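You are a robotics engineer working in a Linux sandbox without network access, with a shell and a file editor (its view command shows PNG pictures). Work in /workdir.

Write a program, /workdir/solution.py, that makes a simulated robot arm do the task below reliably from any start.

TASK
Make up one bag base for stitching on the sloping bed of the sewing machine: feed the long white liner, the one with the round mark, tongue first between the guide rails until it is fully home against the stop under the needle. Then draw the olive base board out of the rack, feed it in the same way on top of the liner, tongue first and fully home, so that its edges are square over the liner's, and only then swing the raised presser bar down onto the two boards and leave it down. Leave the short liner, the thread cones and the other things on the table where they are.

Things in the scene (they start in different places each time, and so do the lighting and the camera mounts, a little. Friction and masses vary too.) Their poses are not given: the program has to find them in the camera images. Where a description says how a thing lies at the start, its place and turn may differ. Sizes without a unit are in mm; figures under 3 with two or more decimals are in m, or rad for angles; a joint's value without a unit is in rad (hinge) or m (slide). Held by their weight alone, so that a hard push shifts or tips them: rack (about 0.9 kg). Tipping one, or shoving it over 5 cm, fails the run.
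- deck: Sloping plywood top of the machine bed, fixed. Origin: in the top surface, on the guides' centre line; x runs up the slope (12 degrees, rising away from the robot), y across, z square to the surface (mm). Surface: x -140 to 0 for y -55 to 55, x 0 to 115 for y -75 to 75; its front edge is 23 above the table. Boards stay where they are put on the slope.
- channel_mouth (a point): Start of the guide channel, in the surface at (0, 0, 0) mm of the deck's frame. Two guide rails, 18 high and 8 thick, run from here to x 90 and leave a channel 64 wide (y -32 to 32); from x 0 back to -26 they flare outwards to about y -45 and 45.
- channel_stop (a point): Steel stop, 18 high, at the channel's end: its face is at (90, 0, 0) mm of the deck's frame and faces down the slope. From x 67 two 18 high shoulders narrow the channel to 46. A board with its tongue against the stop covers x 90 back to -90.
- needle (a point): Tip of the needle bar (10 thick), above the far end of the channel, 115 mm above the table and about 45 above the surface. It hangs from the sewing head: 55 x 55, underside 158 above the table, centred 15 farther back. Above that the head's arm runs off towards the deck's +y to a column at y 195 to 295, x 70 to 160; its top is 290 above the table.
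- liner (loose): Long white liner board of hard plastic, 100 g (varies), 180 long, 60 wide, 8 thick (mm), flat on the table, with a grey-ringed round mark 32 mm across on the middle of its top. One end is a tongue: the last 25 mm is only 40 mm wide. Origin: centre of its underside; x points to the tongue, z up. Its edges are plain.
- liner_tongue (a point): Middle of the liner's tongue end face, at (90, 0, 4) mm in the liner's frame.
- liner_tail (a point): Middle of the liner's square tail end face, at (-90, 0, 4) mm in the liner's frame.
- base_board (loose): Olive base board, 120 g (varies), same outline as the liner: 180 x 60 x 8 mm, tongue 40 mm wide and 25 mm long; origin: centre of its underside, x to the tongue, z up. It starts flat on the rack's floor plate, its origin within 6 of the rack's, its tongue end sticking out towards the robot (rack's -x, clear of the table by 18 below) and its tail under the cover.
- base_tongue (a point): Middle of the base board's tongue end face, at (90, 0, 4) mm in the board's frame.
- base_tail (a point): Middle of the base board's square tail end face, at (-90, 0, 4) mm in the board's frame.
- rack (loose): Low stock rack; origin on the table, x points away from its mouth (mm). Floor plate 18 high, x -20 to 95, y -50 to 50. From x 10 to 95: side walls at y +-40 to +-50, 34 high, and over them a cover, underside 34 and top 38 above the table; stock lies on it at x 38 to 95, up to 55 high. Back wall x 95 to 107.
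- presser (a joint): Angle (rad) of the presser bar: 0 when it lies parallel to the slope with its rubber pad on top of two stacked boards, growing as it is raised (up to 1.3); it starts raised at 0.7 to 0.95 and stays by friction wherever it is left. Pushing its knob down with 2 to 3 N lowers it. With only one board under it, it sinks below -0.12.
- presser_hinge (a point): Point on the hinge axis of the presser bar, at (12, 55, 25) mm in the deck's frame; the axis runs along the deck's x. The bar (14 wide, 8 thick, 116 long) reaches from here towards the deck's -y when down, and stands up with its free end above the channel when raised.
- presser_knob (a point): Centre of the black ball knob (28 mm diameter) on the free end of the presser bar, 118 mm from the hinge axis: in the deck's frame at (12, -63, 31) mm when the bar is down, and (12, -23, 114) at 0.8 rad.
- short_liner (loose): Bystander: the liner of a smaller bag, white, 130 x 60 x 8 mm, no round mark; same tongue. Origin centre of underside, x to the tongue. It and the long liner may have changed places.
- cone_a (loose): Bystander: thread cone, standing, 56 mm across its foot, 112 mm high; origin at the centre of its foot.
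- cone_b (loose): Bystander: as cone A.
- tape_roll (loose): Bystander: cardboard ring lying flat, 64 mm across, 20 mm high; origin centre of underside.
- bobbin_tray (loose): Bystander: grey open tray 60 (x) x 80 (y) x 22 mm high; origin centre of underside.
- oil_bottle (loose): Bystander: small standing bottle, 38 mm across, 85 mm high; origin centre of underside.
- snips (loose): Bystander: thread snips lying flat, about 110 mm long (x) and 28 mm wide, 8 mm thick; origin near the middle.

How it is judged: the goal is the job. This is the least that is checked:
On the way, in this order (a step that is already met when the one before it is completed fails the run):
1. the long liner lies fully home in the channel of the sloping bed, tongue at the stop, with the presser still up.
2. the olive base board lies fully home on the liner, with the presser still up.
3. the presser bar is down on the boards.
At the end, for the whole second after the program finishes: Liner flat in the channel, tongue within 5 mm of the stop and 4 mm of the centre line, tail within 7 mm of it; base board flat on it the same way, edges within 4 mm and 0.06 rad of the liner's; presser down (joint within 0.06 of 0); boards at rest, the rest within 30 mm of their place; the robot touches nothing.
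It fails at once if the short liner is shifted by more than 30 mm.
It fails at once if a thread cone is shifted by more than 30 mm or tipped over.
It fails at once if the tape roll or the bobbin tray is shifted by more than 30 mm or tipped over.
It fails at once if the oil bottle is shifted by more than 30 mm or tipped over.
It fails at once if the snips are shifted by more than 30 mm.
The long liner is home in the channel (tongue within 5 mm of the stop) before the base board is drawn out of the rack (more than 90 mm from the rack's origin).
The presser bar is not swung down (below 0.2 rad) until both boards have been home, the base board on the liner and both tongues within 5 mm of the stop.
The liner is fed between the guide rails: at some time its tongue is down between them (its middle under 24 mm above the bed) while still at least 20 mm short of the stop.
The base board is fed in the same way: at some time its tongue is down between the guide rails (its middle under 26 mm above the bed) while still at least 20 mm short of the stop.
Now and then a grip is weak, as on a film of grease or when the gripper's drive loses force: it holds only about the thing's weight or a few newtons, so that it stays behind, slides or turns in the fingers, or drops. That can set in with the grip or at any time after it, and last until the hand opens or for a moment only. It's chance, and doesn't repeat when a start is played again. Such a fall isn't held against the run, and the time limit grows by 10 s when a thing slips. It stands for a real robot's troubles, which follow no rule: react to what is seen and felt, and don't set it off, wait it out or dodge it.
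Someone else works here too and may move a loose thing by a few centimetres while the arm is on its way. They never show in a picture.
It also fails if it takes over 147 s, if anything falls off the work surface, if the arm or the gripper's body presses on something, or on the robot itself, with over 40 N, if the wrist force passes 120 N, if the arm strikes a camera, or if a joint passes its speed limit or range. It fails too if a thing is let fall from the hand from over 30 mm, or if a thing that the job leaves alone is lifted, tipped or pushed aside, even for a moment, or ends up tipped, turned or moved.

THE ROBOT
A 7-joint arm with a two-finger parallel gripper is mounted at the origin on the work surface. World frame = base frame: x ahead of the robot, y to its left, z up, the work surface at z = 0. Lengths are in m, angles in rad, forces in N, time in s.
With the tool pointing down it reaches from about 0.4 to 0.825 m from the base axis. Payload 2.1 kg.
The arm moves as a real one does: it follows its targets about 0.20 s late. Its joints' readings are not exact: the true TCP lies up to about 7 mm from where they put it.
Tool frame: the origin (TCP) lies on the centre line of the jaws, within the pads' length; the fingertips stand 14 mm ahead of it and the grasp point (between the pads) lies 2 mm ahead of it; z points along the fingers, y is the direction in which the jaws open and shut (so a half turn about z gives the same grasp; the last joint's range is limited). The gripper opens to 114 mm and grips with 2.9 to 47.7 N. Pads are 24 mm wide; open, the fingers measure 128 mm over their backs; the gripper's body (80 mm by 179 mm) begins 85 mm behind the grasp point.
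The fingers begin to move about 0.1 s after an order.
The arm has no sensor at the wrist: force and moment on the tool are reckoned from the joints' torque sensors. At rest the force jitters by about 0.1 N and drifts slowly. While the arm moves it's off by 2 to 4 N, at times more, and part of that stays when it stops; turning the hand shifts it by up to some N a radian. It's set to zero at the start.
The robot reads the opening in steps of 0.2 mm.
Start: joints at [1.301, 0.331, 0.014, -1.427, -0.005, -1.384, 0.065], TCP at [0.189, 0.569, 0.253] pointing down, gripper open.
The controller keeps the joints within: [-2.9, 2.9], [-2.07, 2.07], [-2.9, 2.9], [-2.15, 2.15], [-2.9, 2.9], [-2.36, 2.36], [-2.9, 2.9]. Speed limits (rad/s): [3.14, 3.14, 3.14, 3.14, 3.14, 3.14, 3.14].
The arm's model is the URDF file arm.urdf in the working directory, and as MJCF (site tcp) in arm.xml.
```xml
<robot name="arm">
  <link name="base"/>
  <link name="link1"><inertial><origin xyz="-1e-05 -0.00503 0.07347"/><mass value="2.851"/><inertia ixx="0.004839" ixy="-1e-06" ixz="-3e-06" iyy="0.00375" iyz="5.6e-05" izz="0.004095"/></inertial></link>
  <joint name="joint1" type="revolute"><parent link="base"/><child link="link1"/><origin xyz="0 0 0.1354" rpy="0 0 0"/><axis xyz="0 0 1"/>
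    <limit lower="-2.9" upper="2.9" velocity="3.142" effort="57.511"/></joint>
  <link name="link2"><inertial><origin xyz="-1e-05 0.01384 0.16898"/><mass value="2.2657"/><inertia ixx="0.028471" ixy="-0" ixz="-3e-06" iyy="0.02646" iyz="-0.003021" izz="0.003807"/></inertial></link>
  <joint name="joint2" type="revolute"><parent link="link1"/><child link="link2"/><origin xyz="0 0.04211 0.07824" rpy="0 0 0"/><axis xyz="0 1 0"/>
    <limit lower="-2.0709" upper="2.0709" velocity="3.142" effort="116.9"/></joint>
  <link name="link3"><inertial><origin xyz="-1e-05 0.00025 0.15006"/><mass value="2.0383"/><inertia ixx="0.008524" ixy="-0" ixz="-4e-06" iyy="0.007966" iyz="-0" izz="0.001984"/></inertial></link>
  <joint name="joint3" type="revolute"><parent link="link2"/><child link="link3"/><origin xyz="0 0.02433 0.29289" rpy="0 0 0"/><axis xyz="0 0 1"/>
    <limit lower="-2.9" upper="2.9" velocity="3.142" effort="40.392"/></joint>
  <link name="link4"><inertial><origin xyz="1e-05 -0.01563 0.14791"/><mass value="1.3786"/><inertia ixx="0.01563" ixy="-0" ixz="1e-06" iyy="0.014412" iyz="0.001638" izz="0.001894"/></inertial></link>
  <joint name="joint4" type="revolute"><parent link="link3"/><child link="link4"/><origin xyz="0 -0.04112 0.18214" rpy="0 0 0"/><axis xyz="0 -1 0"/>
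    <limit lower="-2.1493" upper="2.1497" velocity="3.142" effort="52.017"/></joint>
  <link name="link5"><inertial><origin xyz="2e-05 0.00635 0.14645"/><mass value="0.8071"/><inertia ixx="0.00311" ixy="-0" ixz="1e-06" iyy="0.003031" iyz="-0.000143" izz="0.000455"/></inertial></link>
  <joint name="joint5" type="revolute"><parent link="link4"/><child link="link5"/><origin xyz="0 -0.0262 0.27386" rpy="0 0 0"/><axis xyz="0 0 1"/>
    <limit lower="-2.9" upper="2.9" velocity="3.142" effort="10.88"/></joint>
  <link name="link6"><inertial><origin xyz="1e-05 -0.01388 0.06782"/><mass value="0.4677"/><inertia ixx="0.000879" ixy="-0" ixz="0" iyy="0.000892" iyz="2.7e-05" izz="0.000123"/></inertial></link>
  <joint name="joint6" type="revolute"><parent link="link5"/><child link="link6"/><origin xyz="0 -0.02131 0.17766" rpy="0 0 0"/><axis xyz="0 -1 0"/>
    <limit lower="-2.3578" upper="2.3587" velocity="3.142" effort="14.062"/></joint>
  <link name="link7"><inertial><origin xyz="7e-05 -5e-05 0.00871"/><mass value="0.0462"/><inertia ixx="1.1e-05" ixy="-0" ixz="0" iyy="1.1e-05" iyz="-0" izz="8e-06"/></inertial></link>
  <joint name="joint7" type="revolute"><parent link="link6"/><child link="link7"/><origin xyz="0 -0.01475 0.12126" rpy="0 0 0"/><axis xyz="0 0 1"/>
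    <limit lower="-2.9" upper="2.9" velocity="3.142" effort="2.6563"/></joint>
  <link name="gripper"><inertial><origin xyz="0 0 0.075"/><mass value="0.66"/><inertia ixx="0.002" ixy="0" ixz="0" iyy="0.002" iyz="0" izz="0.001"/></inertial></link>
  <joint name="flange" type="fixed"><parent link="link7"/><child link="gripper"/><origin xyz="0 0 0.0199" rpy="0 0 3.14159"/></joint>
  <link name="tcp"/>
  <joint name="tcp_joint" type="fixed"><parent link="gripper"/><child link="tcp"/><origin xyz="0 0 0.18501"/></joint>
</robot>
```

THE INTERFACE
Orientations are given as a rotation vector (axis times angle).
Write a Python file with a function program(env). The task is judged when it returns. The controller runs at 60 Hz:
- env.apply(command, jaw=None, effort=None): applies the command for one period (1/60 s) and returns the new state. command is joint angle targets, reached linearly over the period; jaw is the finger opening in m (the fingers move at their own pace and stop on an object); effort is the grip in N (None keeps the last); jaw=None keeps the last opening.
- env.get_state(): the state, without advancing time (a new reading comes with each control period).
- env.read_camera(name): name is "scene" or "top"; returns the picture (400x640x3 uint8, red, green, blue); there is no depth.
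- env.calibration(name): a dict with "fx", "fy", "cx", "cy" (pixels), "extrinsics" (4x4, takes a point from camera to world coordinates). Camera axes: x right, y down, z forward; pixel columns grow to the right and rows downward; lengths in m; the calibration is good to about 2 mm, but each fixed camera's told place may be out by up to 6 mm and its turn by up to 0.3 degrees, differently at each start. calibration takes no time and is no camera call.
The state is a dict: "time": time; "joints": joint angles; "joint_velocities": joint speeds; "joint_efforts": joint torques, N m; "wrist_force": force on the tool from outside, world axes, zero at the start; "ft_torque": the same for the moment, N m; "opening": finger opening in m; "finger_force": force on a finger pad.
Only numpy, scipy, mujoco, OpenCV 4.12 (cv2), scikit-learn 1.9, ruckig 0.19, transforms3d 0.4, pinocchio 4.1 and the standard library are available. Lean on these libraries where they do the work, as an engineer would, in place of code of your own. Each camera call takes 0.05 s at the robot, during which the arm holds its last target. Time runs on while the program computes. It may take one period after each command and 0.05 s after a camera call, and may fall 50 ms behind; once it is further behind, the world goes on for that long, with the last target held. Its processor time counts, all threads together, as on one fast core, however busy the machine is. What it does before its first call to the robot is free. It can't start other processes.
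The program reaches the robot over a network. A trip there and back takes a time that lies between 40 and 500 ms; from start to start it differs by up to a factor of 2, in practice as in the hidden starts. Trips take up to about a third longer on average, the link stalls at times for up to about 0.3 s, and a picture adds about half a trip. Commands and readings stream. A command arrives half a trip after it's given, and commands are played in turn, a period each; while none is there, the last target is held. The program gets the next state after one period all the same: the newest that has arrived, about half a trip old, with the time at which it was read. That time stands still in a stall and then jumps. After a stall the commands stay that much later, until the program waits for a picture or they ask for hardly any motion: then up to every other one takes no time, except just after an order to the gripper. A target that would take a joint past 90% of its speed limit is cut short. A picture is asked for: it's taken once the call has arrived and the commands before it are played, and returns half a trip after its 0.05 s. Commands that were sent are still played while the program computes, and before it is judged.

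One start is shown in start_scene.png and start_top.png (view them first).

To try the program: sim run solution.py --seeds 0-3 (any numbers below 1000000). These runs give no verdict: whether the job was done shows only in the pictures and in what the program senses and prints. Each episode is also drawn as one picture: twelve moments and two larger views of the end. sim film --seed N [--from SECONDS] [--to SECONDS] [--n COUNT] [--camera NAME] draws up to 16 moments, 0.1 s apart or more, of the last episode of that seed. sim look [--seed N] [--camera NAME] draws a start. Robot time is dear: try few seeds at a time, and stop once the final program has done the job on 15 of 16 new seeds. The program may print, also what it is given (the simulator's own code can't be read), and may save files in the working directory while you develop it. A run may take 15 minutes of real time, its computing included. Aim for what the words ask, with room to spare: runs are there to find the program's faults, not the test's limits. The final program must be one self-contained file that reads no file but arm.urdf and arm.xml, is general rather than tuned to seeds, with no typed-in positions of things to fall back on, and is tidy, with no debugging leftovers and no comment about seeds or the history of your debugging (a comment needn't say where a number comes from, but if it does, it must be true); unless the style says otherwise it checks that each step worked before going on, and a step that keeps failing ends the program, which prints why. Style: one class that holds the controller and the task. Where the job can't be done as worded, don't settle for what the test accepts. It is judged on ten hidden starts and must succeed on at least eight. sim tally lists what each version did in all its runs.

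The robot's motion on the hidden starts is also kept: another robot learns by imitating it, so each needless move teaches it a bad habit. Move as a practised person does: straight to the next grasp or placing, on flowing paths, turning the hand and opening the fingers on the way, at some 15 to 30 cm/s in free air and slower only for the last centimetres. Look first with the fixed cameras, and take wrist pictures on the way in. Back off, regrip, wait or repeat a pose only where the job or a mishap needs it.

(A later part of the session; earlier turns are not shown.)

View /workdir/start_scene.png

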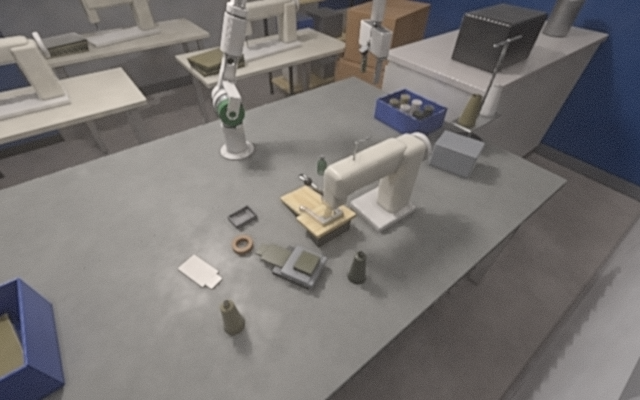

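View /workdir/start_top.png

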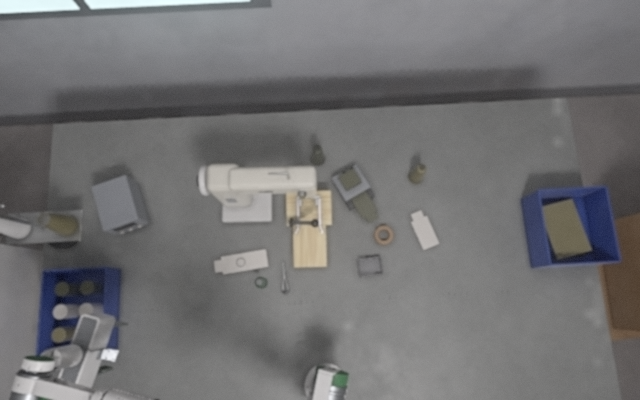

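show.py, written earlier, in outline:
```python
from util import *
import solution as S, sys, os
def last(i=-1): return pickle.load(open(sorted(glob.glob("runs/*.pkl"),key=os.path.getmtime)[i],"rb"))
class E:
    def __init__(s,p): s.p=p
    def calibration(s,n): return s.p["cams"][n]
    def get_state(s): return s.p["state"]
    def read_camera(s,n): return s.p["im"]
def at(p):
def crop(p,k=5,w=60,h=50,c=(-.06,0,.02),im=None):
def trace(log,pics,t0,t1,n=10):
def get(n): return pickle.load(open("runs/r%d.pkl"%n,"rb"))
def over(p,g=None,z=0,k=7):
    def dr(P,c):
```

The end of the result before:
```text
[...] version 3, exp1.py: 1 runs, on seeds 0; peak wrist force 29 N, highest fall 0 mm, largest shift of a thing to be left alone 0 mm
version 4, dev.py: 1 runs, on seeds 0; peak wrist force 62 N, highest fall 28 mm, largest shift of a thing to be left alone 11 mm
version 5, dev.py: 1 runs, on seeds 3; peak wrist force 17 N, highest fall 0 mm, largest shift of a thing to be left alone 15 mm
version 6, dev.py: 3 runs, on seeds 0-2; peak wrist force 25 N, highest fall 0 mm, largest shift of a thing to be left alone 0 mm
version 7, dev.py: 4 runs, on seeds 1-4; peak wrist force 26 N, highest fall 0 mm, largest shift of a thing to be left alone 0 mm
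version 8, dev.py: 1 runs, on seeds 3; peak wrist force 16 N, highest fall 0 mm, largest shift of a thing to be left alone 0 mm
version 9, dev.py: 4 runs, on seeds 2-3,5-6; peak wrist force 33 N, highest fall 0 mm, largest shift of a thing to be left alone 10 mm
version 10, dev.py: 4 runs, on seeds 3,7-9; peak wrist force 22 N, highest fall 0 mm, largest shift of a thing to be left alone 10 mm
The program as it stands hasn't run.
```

```bash
cd /workdir && sim --help; sim tally --help; ls -lt runs | head -12; ls -lt pics | head -20; ls -t /tmp/bash_jobs.*/ | head -3; grep -l "left alone\|upset" /tmp/bash_jobs.*/*/stdout | xargs ls -t | head -8 | while read f; do echo "== $f"; grep -i "seed\|shift\|upset" $f | cut -c1-400; done
```

```text
usage: sim [-h] {run,look,film,tally} ...

positional arguments:
  {run,look,film,tally}

options:
  -h, --help            show this help message and exit
usage: sim tally [-h] [program]

positional arguments:
  program

options:
  -h, --help  show this help message and exit
total 130284
-rw-r--r-- 1 agent agent  9163643 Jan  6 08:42 r2249680.pkl
-rw-r--r-- 1 agent agent  8297907 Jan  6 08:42 r2249542.pkl
-rw-r--r-- 1 agent agent  8287233 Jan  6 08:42 r2249496.pkl
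-rw-r--r-- 1 agent agent  8192142 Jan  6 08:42 r2249478.pkl
-rw-r--r-- 1 agent agent  8583974 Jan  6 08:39 r2247966.pkl
-rw-r--r-- 1 agent agent  7431138 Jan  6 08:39 r2247673.pkl
-rw-r--r-- 1 agent agent  7356065 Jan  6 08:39 r2247656.pkl
-rw-r--r-- 1 agent agent  7348632 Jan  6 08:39 r2247608.pkl
-rw-r--r-- 1 agent agent  5325539 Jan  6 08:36 r2245658.pkl
-rw-r--r-- 1 agent agent  8955243 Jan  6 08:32 r2243548.pkl
-rw-r--r-- 1 agent agent  8510915 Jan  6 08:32 r2243296.pkl
total 44860
-rw-r--r-- 1 agent agent 1790142 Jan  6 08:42 film_31_9.png
-rw-r--r-- 1 agent agent 1724120 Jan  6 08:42 film_31_8.png
-rw-r--r-- 1 agent agent 1666949 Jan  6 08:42 film_31_7.png
-rw-r--r-- 1 agent agent 1729552 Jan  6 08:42 film_31_3.png
-rw-r--r-- 1 agent agent 1629864 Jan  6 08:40 a.png
-rw-r--r-- 1 agent agent 1698246 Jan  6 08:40 film_27_6.png
-rw-r--r-- 1 agent agent 1773385 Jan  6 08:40 film_27_5.png
-rw-r--r-- 1 agent agent 1742488 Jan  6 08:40 film_27_3.png
-rw-r--r-- 1 agent agent 1778096 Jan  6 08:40 film_27_2.png
-rw-r--r-- 1 agent agent 1473609 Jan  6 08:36 film_23_3.png
-rw-r--r-- 1 agent agent  336977 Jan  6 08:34 part_2_3.png
-rw-r--r-- 1 agent agent  486296 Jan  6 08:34 part_1_3.png
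-rw-r--r-- 1 agent agent 1782134 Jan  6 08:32 film_22_4.png
-rw-r--r-- 1 agent agent 1659230 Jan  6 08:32 film_22_3.png
-rw-r--r-- 1 agent agent 1783022 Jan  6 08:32 film_22_2.png
-rw-r--r-- 1 agent agent 1802753 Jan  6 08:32 film_22_1.png
-rw-r--r-- 1 agent agent 1492146 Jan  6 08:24 film_18_2.png
-rw-r--r-- 1 agent agent 1656991 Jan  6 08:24 film_18_1.png
-rw-r--r-- 1 agent agent 1778210 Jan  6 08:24 film_18_0.png
a7f01a493851
== pics
== runs
== dev.py
    def shift_world(self, forward=0.0, left=0.0):
        shift = self.machine[:3, :2] @ [forward, left]
            pose[:3, 3] += shift
            self.shift_world(left=-left)
        self.shift_world(forward=-error)
            self.shift_world(forward=beyond)
        """The hand with its fingertips on the knob, shifting as the ball rolls under them."""
== mkdev.sh
== solution.py
    def shift_world(self, forward=0.0, left=0.0):
        shift = self.machine[:3, :2] @ [forward, left]
            pose[:3, 3] += shift
            self.shift_world(left=-left)
        self.shift_world(forward=-error)
            self.shift_world(forward=beyond)
        """The hand with its fingertips on the knob, shifting as the ball rolls under them."""
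== ed.py
== x3.py
== show.py
grep: pics: Is a directory
grep: runs: Is a directory
```

```bash
cd /workdir && sim tally dev.py; ls -la /tmp/bash_jobs.*/ | head; cat > cmp.py <<'E'
from show import *
out=[]
for n in (2249680,2249542,2249496,2249478,2247966,2247673,2247656,2247608):
    log,pics=get(n)
    tops=[p for p in pics if p["name"]=="top"]; sc=[p for p in pics if p["name"]=="scene"]
    print(n,len(tops),len(sc),log[-1][2]["time"])
    if n>2249000:
        a,b=tops[0]["im"].astype(int),tops[-1]["im"].astype(int)
        g=lambda x:x.mean(2)
        out.append(cv2.resize(np.dstack([g(a),g(b),g(b)]).astype(np.uint8),None,fx=1.5,fy=1.5))
grid(out,2)
E
python cmp.py
```

View /workdir/pics/a.png

```text
version 1, cap.py: 1 runs, on seeds 0; peak wrist force 0 N, highest fall 0 mm, largest shift of a thing to be left alone 0 mm
version 2, cap.py: 11 runs, on seeds 1-11; peak wrist force 0 N, highest fall 0 mm, largest shift of a thing to be left alone 0 mm
version 3, exp1.py: 1 runs, on seeds 0; peak wrist force 29 N, highest fall 0 mm, largest shift of a thing to be left alone 0 mm
version 4, dev.py: 1 runs, on seeds 0; peak wrist force 62 N, highest fall 28 mm, largest shift of a thing to be left alone 11 mm
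version 5, dev.py: 1 runs, on seeds 3; peak wrist force 17 N, highest fall 0 mm, largest shift of a thing to be left alone 15 mm
version 6, dev.py: 3 runs, on seeds 0-2; peak wrist force 25 N, highest fall 0 mm, largest shift of a thing to be left alone 0 mm
version 7, dev.py: 4 runs, on seeds 1-4; peak wrist force 26 N, highest fall 0 mm, largest shift of a thing to be left alone 0 mm
version 8, dev.py: 1 runs, on seeds 3; peak wrist force 16 N, highest fall 0 mm, largest shift of a thing to be left alone 0 mm
version 9, dev.py: 4 runs, on seeds 2-3,5-6; peak wrist force 33 N, highest fall 0 mm, largest shift of a thing to be left alone 10 mm
version 10, dev.py as it stands: 4 runs, on seeds 3,7-9; peak wrist force 22 N, highest fall 0 mm, largest shift of a thing to be left alone 10 mm
total 12
drwx------ 3 agent agent 4096 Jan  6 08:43 .
drwxrwxrwt 6 root  root  4096 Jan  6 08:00 ..
drwx------ 2 agent agent 4096 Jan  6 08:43 ce6732e9b322
2249680 2 8 48.4583
2249542 2 7 44.75
2249496 2 7 44.75
2249478 3 6 42.5417
2247966 1 8 52.8417
2247673 2 6 40.6583
2247656 2 6 39.3083
2247608 2 6 39.9833
```

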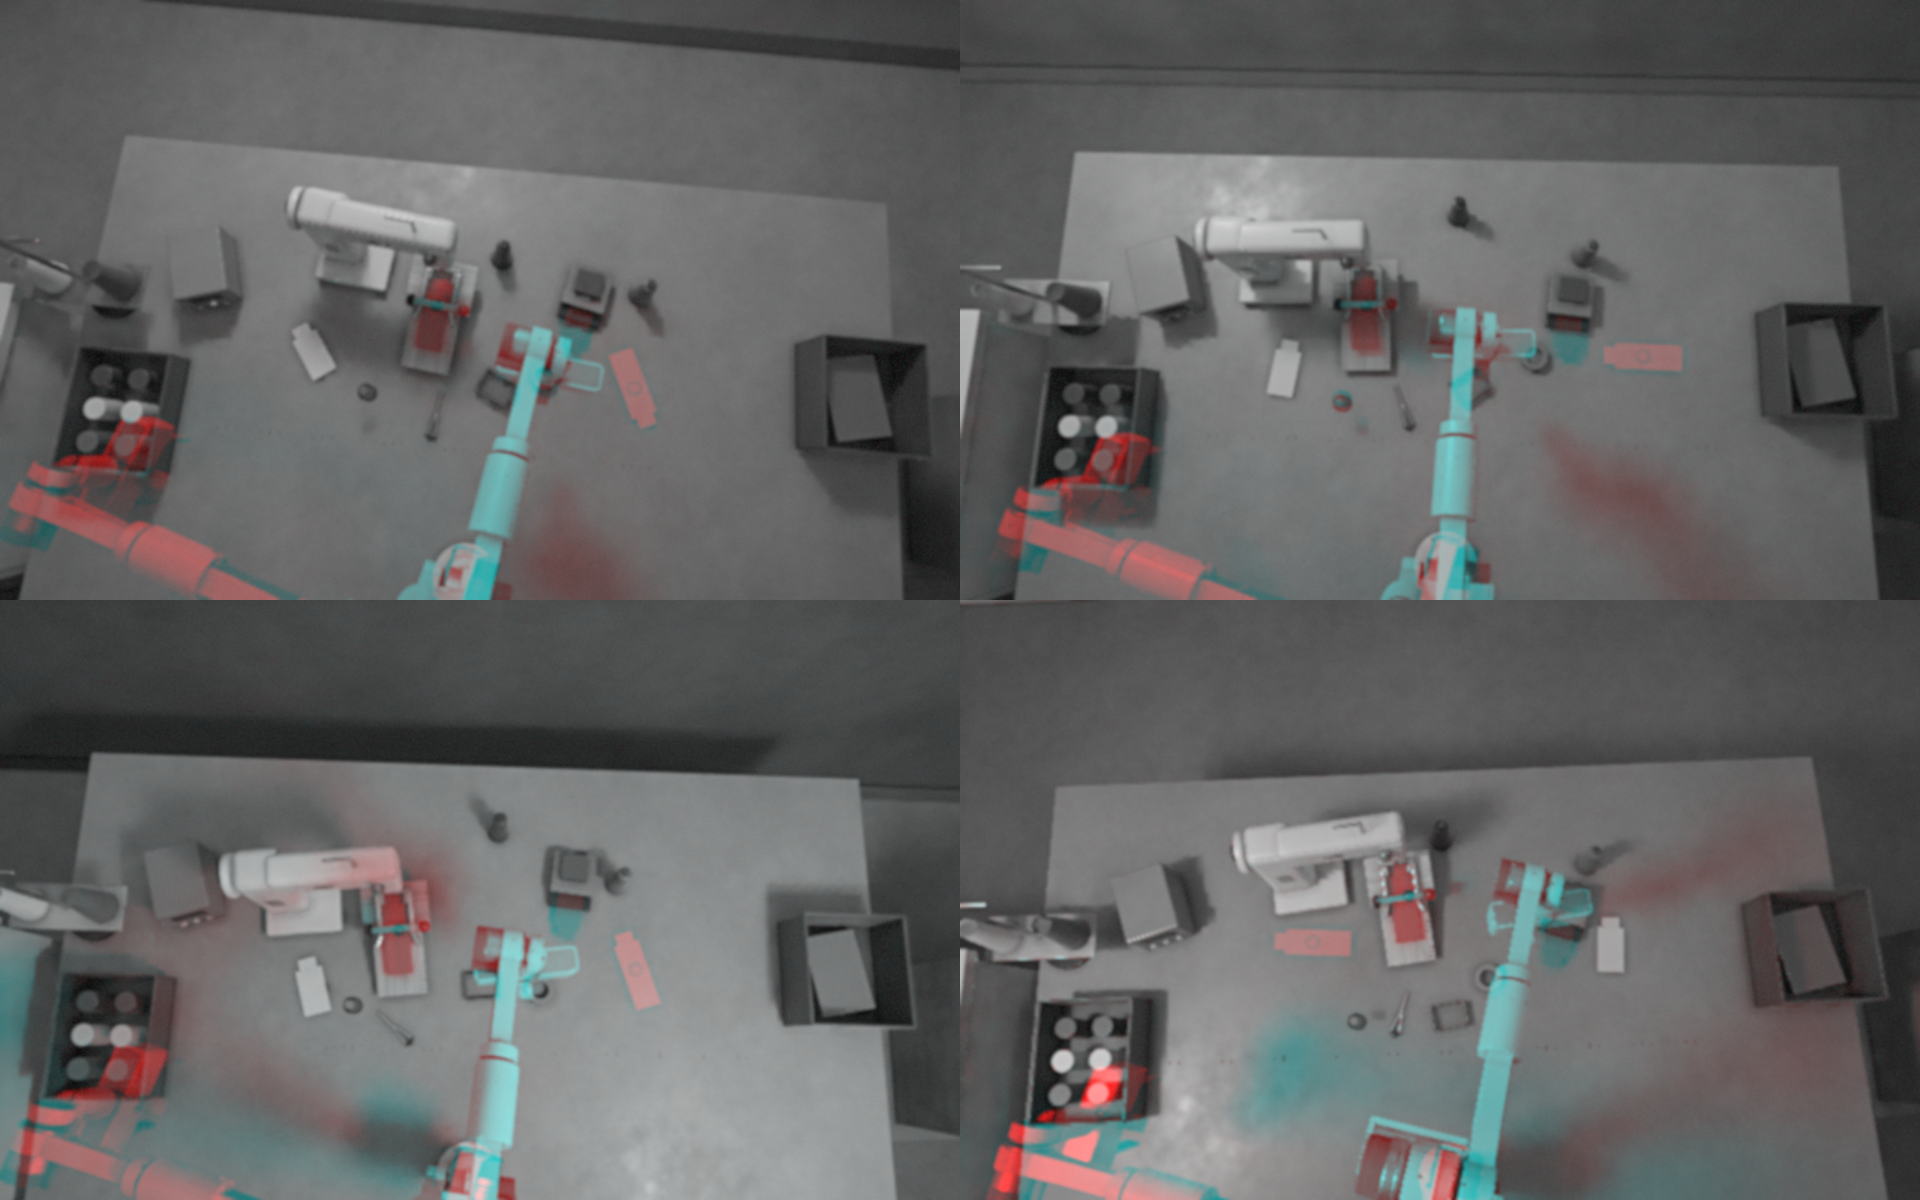

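```bash
cd /workdir && cat > cmp2.py <<'E'
from show import *
log,pics=get(2249542)
print(S.coords(pics[-1]["deck"]))
ims=[]
for p in pics:
    print(p["name"],p["state"]["time"])
    if p["name"]=="scene":
        m=at(p); u=m.project("scene",S.transform(m.deck,[-.15,.03,0])).astype(int)
        ims.append(cv2.resize(p["im"][max(u[1]-100,0):u[1]+60,u[0]-100:u[0]+100],(600,480),interpolation=cv2.INTER_CUBIC))
grid(ims,3)
p=pics[0]; c=p["cams"]["top"]; E_=c["extrinsics"]
for px in [((1342-960)/1.5,401/1.5)]:
    d=E_[:3,:3]@[(px[0]-c["cx"])/c["fx"],(px[1]-c["cy"])/c["fy"],1]; print(E_[:3,3]+d*(0.06-E_[2,3])/d[2])
m=at(pics[-1]); np.set_printoptions(precision=0,suppress=True,linewidth=200)
for pose,q,st,j in log[::15]: print("%.2f"%st["time"],S.coords(m.hand_at(st["joints"]))*[1e3,1e3,1e3,57.3,57.3,57.3],np.round(st["wrist_force"],1).tolist(),"%.0f %.1f"%(st["opening"]*1e3,st["finger_force"]))
E
python cmp2.py
```

View /workdir/pics/a.png

```text
[5.61116324e-01 1.93133669e-01 5.21076367e-02 3.54170179e-02
 2.09439510e-01 4.43369558e-19]
top 0.4417
scene 1.175
Traceback (most recent call last):
  File "/workdir/cmp2.py", line 8, in <module>
    m=at(p); u=m.project("scene",S.transform(m.deck,[-.15,.03,0])).astype(int)
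                                 ~~~~~~~~~~~^^^^^^^^^^^^^^^^^^^^^
  File "/workdir/solution.py", line 88, in transform
    return np.asarray(points) @ pose[:3, :3].T + pose[:3, 3]
                                ~~~~^^^^^^^^
TypeError: 'NoneType' object is not subscriptable
```

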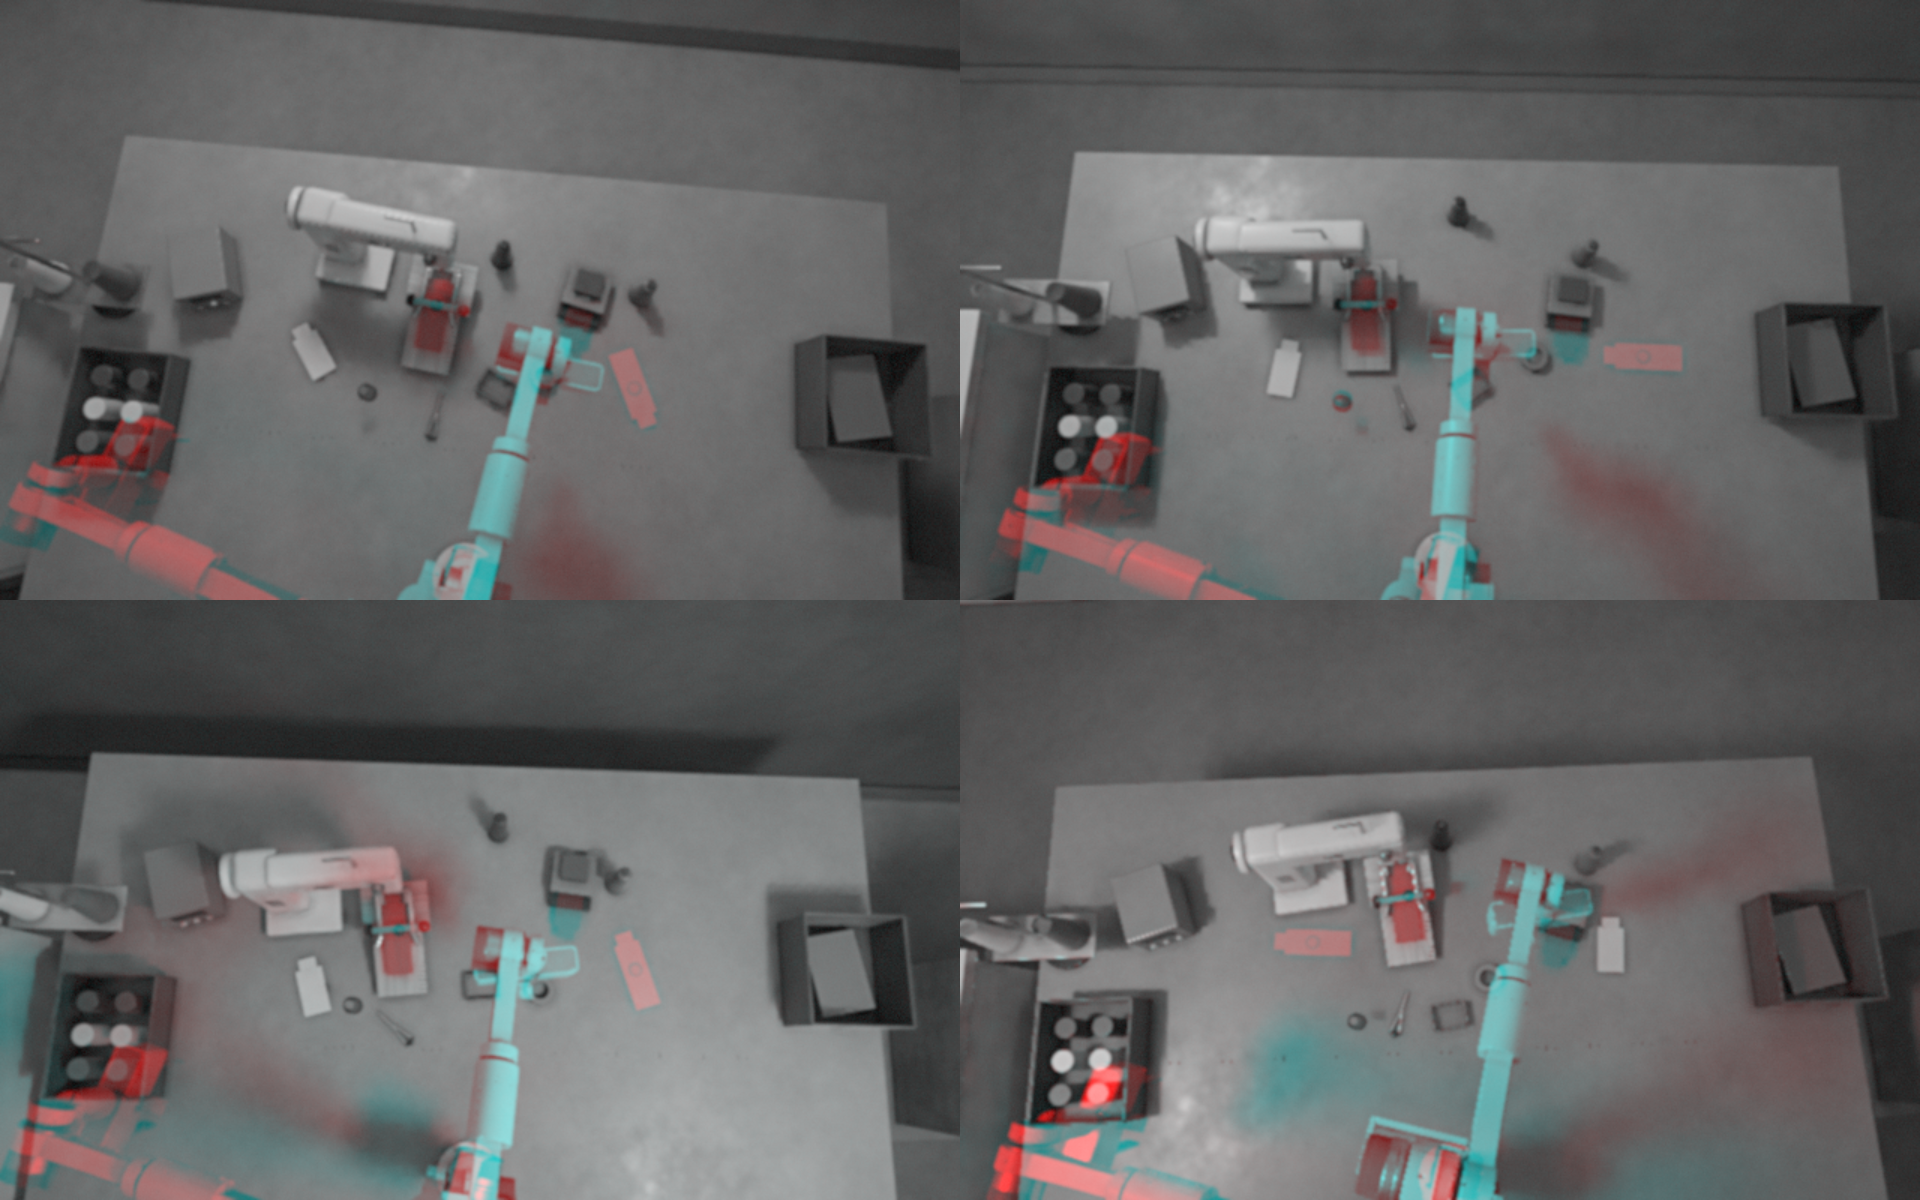

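```bash
cd /workdir && sed -i 's/m=at(p); u=/m=at(pics[-1]); u=/' cmp2.py && python cmp2.py | head -120
```

View /workdir/pics/a.png

```text
[5.61116324e-01 1.93133669e-01 5.21076367e-02 3.54170179e-02
 2.09439510e-01 4.43369558e-19]
top 0.4417
scene 1.175
scene 6.5333
scene 14.5833
scene 22.5167
scene 29.25
scene 38.95
scene 43.4
top 45.3917
[0.34876202 0.23283505 0.06      ]
1.32 [187. 572. 237.  72.   0.   0.] [-0.2, -0.1, -0.2] 114 0.0
1.63 [187. 572. 237.  72.   0.   0.] [-0.2, -0.2, -0.2] 114 0.0
1.88 [187. 572. 237.  72.   0.   0.] [-0.3, -0.1, -0.4] 114 0.0
2.12 [186. 569. 238.  72.   0.   0.] [-0.3, -0.0, -1.3] 91 0.0
2.38 [198. 524. 233.  73.   0.   0.] [-0.4, 0.2, -0.8] 88 0.0
2.62 [215. 461. 227.  74.   0.   0.] [-1.6, 0.9, -1.1] 88 0.0
2.88 [233. 394. 220.  75.   0.   0.] [-0.6, -0.3, -0.4] 88 0.0
3.13 [252. 324. 213.  76.   0.   0.] [-0.7, -0.7, -1.0] 88 0.0
3.36 [270. 261. 207.  76.   0.   0.] [-0.3, 0.3, -1.4] 88 0.0
3.58 [282. 210. 201.  77.   0.   0.] [-1.3, 1.3, -0.9] 88 0.0
3.87 [305. 134. 194.  79.   0.   0.] [-1.0, 0.6, -1.8] 88 0.0
4.12 [325.  68. 189.  80.   0.  -0.] [-0.4, 0.3, -0.7] 88 0.0
4.37 [340.  -0. 180.  81.   0.  -0.] [-0.9, -0.0, -0.3] 88 0.0
4.62 [352. -70. 171.  82.   0.   0.] [-0.8, 2.7, -1.0] 88 0.0
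4.85 [ 367. -130.  165.   83.    0.    0.] [-0.8, 1.0, -1.2] 88 0.0
5.13 [ 388. -206.  157.   84.    0.    0.] [-0.5, 0.7, -1.8] 88 0.0
5.38 [ 407. -270.  151.   85.    0.   -0.] [-0.6, 0.2, -1.5] 88 0.0
5.62 [ 425. -335.  144.   86.    0.   -0.] [-0.1, 0.3, -2.1] 88 0.0
6.57 [ 470. -516.  125.   89.   -0.   -0.] [-0.9, 1.3, 0.1] 88 0.0
6.78 [ 470. -517.  124.   89.   -0.   -0.] [-0.8, 1.3, 0.6] 88 0.0
7.04 [ 470. -517.  123.   89.   -0.    0.] [-1.1, 1.0, 0.5] 88 0.0
7.30 [ 465. -509.  118.   89.    0.    0.] [-0.8, -1.3, -0.5] 88 0.0
7.55 [ 460. -495.   77.   89.    0.    0.] [0.1, -0.8, -0.7] 88 0.0
7.81 [ 459. -495.   36.   89.   -0.   -0.] [-0.1, -0.7, -0.7] 88 0.0
8.06 [ 459. -494.   13.   89.    0.    0.] [-0.6, -0.8, 0.3] 88 0.0
8.32 [ 459. -494.    4.   89.    0.   -0.] [-0.5, -1.1, -0.5] 88 0.0
8.55 [ 459. -494.    2.   89.   -0.   -0.] [-0.7, -0.9, -1.0] 88 0.0
8.79 [ 459. -494.    0.   89.    0.   -0.] [-0.6, -0.0, -0.8] 88 0.0
9.06 [ 459. -494.   -0.   89.    0.    0.] [-2.5, 2.1, 6.3] 88 3.6
9.28 [ 459. -494.   -0.   89.    0.    0.] [-4.0, 3.4, 10.6] 88 5.7
9.54 [ 459. -494.   -0.   89.    0.    0.] [-3.9, 3.5, 12.0] 88 6.4
9.76 [ 460. -495.   -0.   89.   -0.   -0.] [-0.4, 0.1, 8.6] 72 4.7
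10.03 [ 459. -495.   -0.   88.   -0.   -0.] [-0.4, 0.2, 8.8] 60 40.1
10.28 [ 460. -495.   -0.   88.   -0.   -0.] [-0.4, 0.2, 8.8] 60 40.1
10.54 [ 459. -495.   -0.   88.   -0.   -0.] [-0.6, 0.1, 4.6] 60 40.2
10.77 [ 455. -491.   15.   89.    1.    1.] [-0.8, -0.6, -4.6] 60 39.4
10.97 [ 458. -496.   63.   88.    0.   -0.] [0.0, 0.0, -4.5] 60 39.4
11.26 [ 452. -475.  117.   86.   -0.   -0.] [-0.6, -1.8, -3.5] 60 39.4
11.57 [ 432. -401.  125.   76.   -0.   -0.] [-0.6, -1.3, -2.8] 60 39.4
11.82 [ 415. -336.  126.   68.   -0.   -0.] [-0.3, -1.9, -3.1] 60 39.4
12.07 [ 401. -268.  126.   59.    0.   -0.] [0.1, -3.1, -3.1] 60 39.4
12.30 [ 387. -204.  126.   52.    0.    0.] [-0.7, -0.7, -2.9] 60 39.4
12.57 [ 376. -136.  126.   42.    0.   -0.] [1.6, -1.4, -3.1] 60 39.4
12.78 [375. -78. 129.  35.   0.  -0.] [-0.8, -1.6, -2.0] 60 39.4
13.06 [376.   2. 132.  25.   0.  -0.] [0.1, -1.8, -2.3] 60 39.4
13.29 [371.  67. 132.  17.   0.   0.] [-0.4, -1.4, -3.8] 60 39.4
13.55 [359. 136. 125.   8.  -0.   0.] [0.1, -2.0, -2.8] 60 39.4
13.79 [362. 181. 111.   3.   1.   0.] [-1.2, -1.9, -0.1] 60 39.4
14.68 [378. 188.  68.   2.   3.   0.] [-0.8, -1.1, -1.9] 60 39.4
14.93 [378. 188.  68.   2.   3.   0.] [-0.9, -1.1, -1.9] 60 39.4
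15.24 [378. 188.  67.   2.   3.   0.] [-1.1, -1.3, -1.5] 60 39.4
15.48 [379. 189.  66.   2.   3.   0.] [-0.9, -1.5, -1.9] 60 39.4
15.74 [391. 188.  53.   2.   4.  -0.] [0.8, -1.5, -1.4] 60 39.4
15.97 [405. 188.  43.   2.   5.  -0.] [-0.4, -2.0, -0.8] 60 39.4
16.20 [423. 188.  39.   1.   8.  -0.] [-2.4, -2.4, -1.3] 61 4.8
16.44 [442. 185.  35.   1.  10.  -0.] [-2.0, -3.0, -1.1] 61 4.8
16.73 [464. 189.  36.   2.  12.  -0.] [-1.9, -4.2, -2.4] 60 4.9
16.95 [481. 190.  40.   2.  12.  -0.] [-2.2, -2.6, -2.2] 60 5.0
17.19 [489. 191.  42.   2.  12.  -0.] [-0.9, -2.8, -1.6] 60 5.0
17.48 [493. 191.  43.   2.  12.  -0.] [-1.7, -3.1, -1.8] 60 40.0
17.74 [496. 191.  43.   2.  12.  -0.] [-1.5, -3.4, -1.8] 60 40.0
17.94 [497. 191.  43.   2.  12.  -0.] [-4.0, -3.4, -1.5] 60 40.0
18.22 [497. 191.  42.   2.  11.  -0.] [-7.5, -4.5, -0.4] 60 40.0
18.48 [497. 191.  42.   2.  11.  -0.] [-10.2, -5.5, -0.1] 60 40.0
18.68 [497. 192.  41.   2.  11.  -0.] [-11.8, -5.6, -0.2] 60 40.0
18.99 [497. 192.  42.   2.  11.  -0.] [-6.5, -4.2, -1.5] 60 40.0
19.23 [500. 198.  45.   3.  12.   0.] [-0.5, -2.7, -0.8] 75 0.0
19.49 [498. 192.  47.   2.  12.   0.] [0.5, -1.5, -1.8] 88 0.0
19.65 [492. 190.  57.   2.  11.  -0.] [0.7, -1.9, -2.2] 88 0.0
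19.99 [489. 189. 108.   2.   4.  -0.] [0.4, -0.1, -1.4] 88 0.0
20.24 [494. 148. 122.  -3.   1.   0.] [-1.0, -1.0, -2.4] 88 0.0
20.48 [504.  84. 126. -15.   1.   0.] [0.3, -0.4, -1.5] 88 0.0
20.73 [510.  15. 126. -34.   0.   0.] [-1.4, -1.2, -0.7] 88 0.0
20.99 [514. -53. 126. -59.   0.   0.] [-1.3, -1.2, -1.8] 88 0.0
21.24 [ 520. -107.  126.  -83.    0.    0.] [-1.7, -1.5, -1.1] 88 0.0
21.44 [ 524. -146.  126. -103.    0.    0.] [-1.2, -0.3, -1.3] 88 0.0
21.71 [ 529. -191.  126. -129.   -0.    0.] [-0.4, -0.8, -0.5] 88 0.0
22.73 [ 538. -278.  125.  176.   -0.    0.] [-2.0, 0.3, -0.7] 88 0.0
22.98 [ 538. -278.  125.  175.   -0.    0.] [-1.5, 0.5, -0.5] 88 0.0
23.23 [ 539. -278.  121.  175.   -0.    0.] [-0.9, 0.6, 0.8] 88 0.0
23.47 [ 538. -276.   84.  175.    0.   -0.] [-1.1, -0.3, -1.1] 88 0.0
23.72 [ 538. -276.   46.  175.    0.   -0.] [-1.4, 0.3, -0.1] 88 0.0
23.97 [ 538. -276.   29.  175.    0.   -0.] [-1.8, -0.4, 0.3] 88 0.0
24.22 [ 538. -276.   21.  175.    0.   -0.] [-2.0, -0.3, -0.1] 87 0.0
24.46 [ 539. -277.   20.  175.   -0.    0.] [-1.8, 0.2, -0.1] 60 39.9
24.73 [ 539. -277.   20.  175.   -0.    0.] [-1.7, -0.2, -0.1] 60 39.8
24.97 [ 539. -277.   20.  175.   -0.    0.] [-1.6, -0.1, 0.9] 60 39.8
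25.21 [ 538. -277.   20.  175.    0.    0.] [-0.5, -0.3, 1.1] 60 39.8
25.43 [ 528. -276.   22.  175.    2.    0.] [-0.1, -0.7, -1.3] 60 39.8
25.70 [ 492. -273.   27.  175.    4.   -0.] [0.3, -1.8, -1.4] 60 39.8
25.98 [ 451. -270.   35.  175.    5.   -0.] [0.2, -0.4, -5.7] 60 39.8
26.19 [ 433. -269.   73.  175.    3.   -0.] [-1.1, -1.4, -3.9] 60 39.8
26.45 [ 424. -249.  117. -177.    1.   -0.] [-1.7, -1.2, -3.2] 60 39.8
26.73 [ 424. -189.  124. -153.    0.   -0.] [-2.1, -3.0, -3.8] 60 39.8
26.94 [ 426. -137.  124. -132.    0.   -0.] [-0.9, -2.5, -3.3] 60 39.8
27.23 [ 428.  -70.  124. -104.    0.   -0.] [-1.5, -3.2, -2.1] 60 39.8
27.40 [429. -29. 124. -87.   0.  -0.] [-0.8, -3.4, -3.1] 60 39.8
27.73 [429.  47. 123. -55.  -0.  -0.] [0.1, -3.4, -2.7] 60 39.8
27.96 [432. 102. 123. -33.  -0.  -0.] [-1.1, -3.0, -3.0] 60 39.8
28.15 [434. 146. 122. -14.   0.  -0.] [0.1, -1.9, -2.7] 60 39.8
28.48 [446. 184.  99.   1.   6.  -0.] [-0.3, -0.7, -1.9] 60 39.8
29.34 [457. 189.  68.   2.  12.  -0.] [-0.5, -1.9, -2.0] 60 39.8
29.62 [457. 189.  68.   2.  12.  -0.] [-0.2, -1.7, -1.8] 60 39.8
29.87 [457. 190.  67.   2.  12.  -0.] [-0.4, -1.4, -1.2] 60 39.8
30.10 [463. 190.  59.   2.  12.  -0.] [-0.6, -2.4, -1.0] 60 39.8
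30.37 [481. 190.  50.   2.  12.  -0.] [-0.5, -2.0, -3.3] 60 39.8
30.63 [500. 191.  53.   2.  12.   0.] [-1.5, -0.8, -3.1] 60 39.8
30.84 [510. 190.  53.   2.  12.   0.] [-1.4, -1.0, -1.7] 60 39.8
Exception ignored on flushing sys.stdout:
BrokenPipeError: [Errno 32] Broken pipe
```

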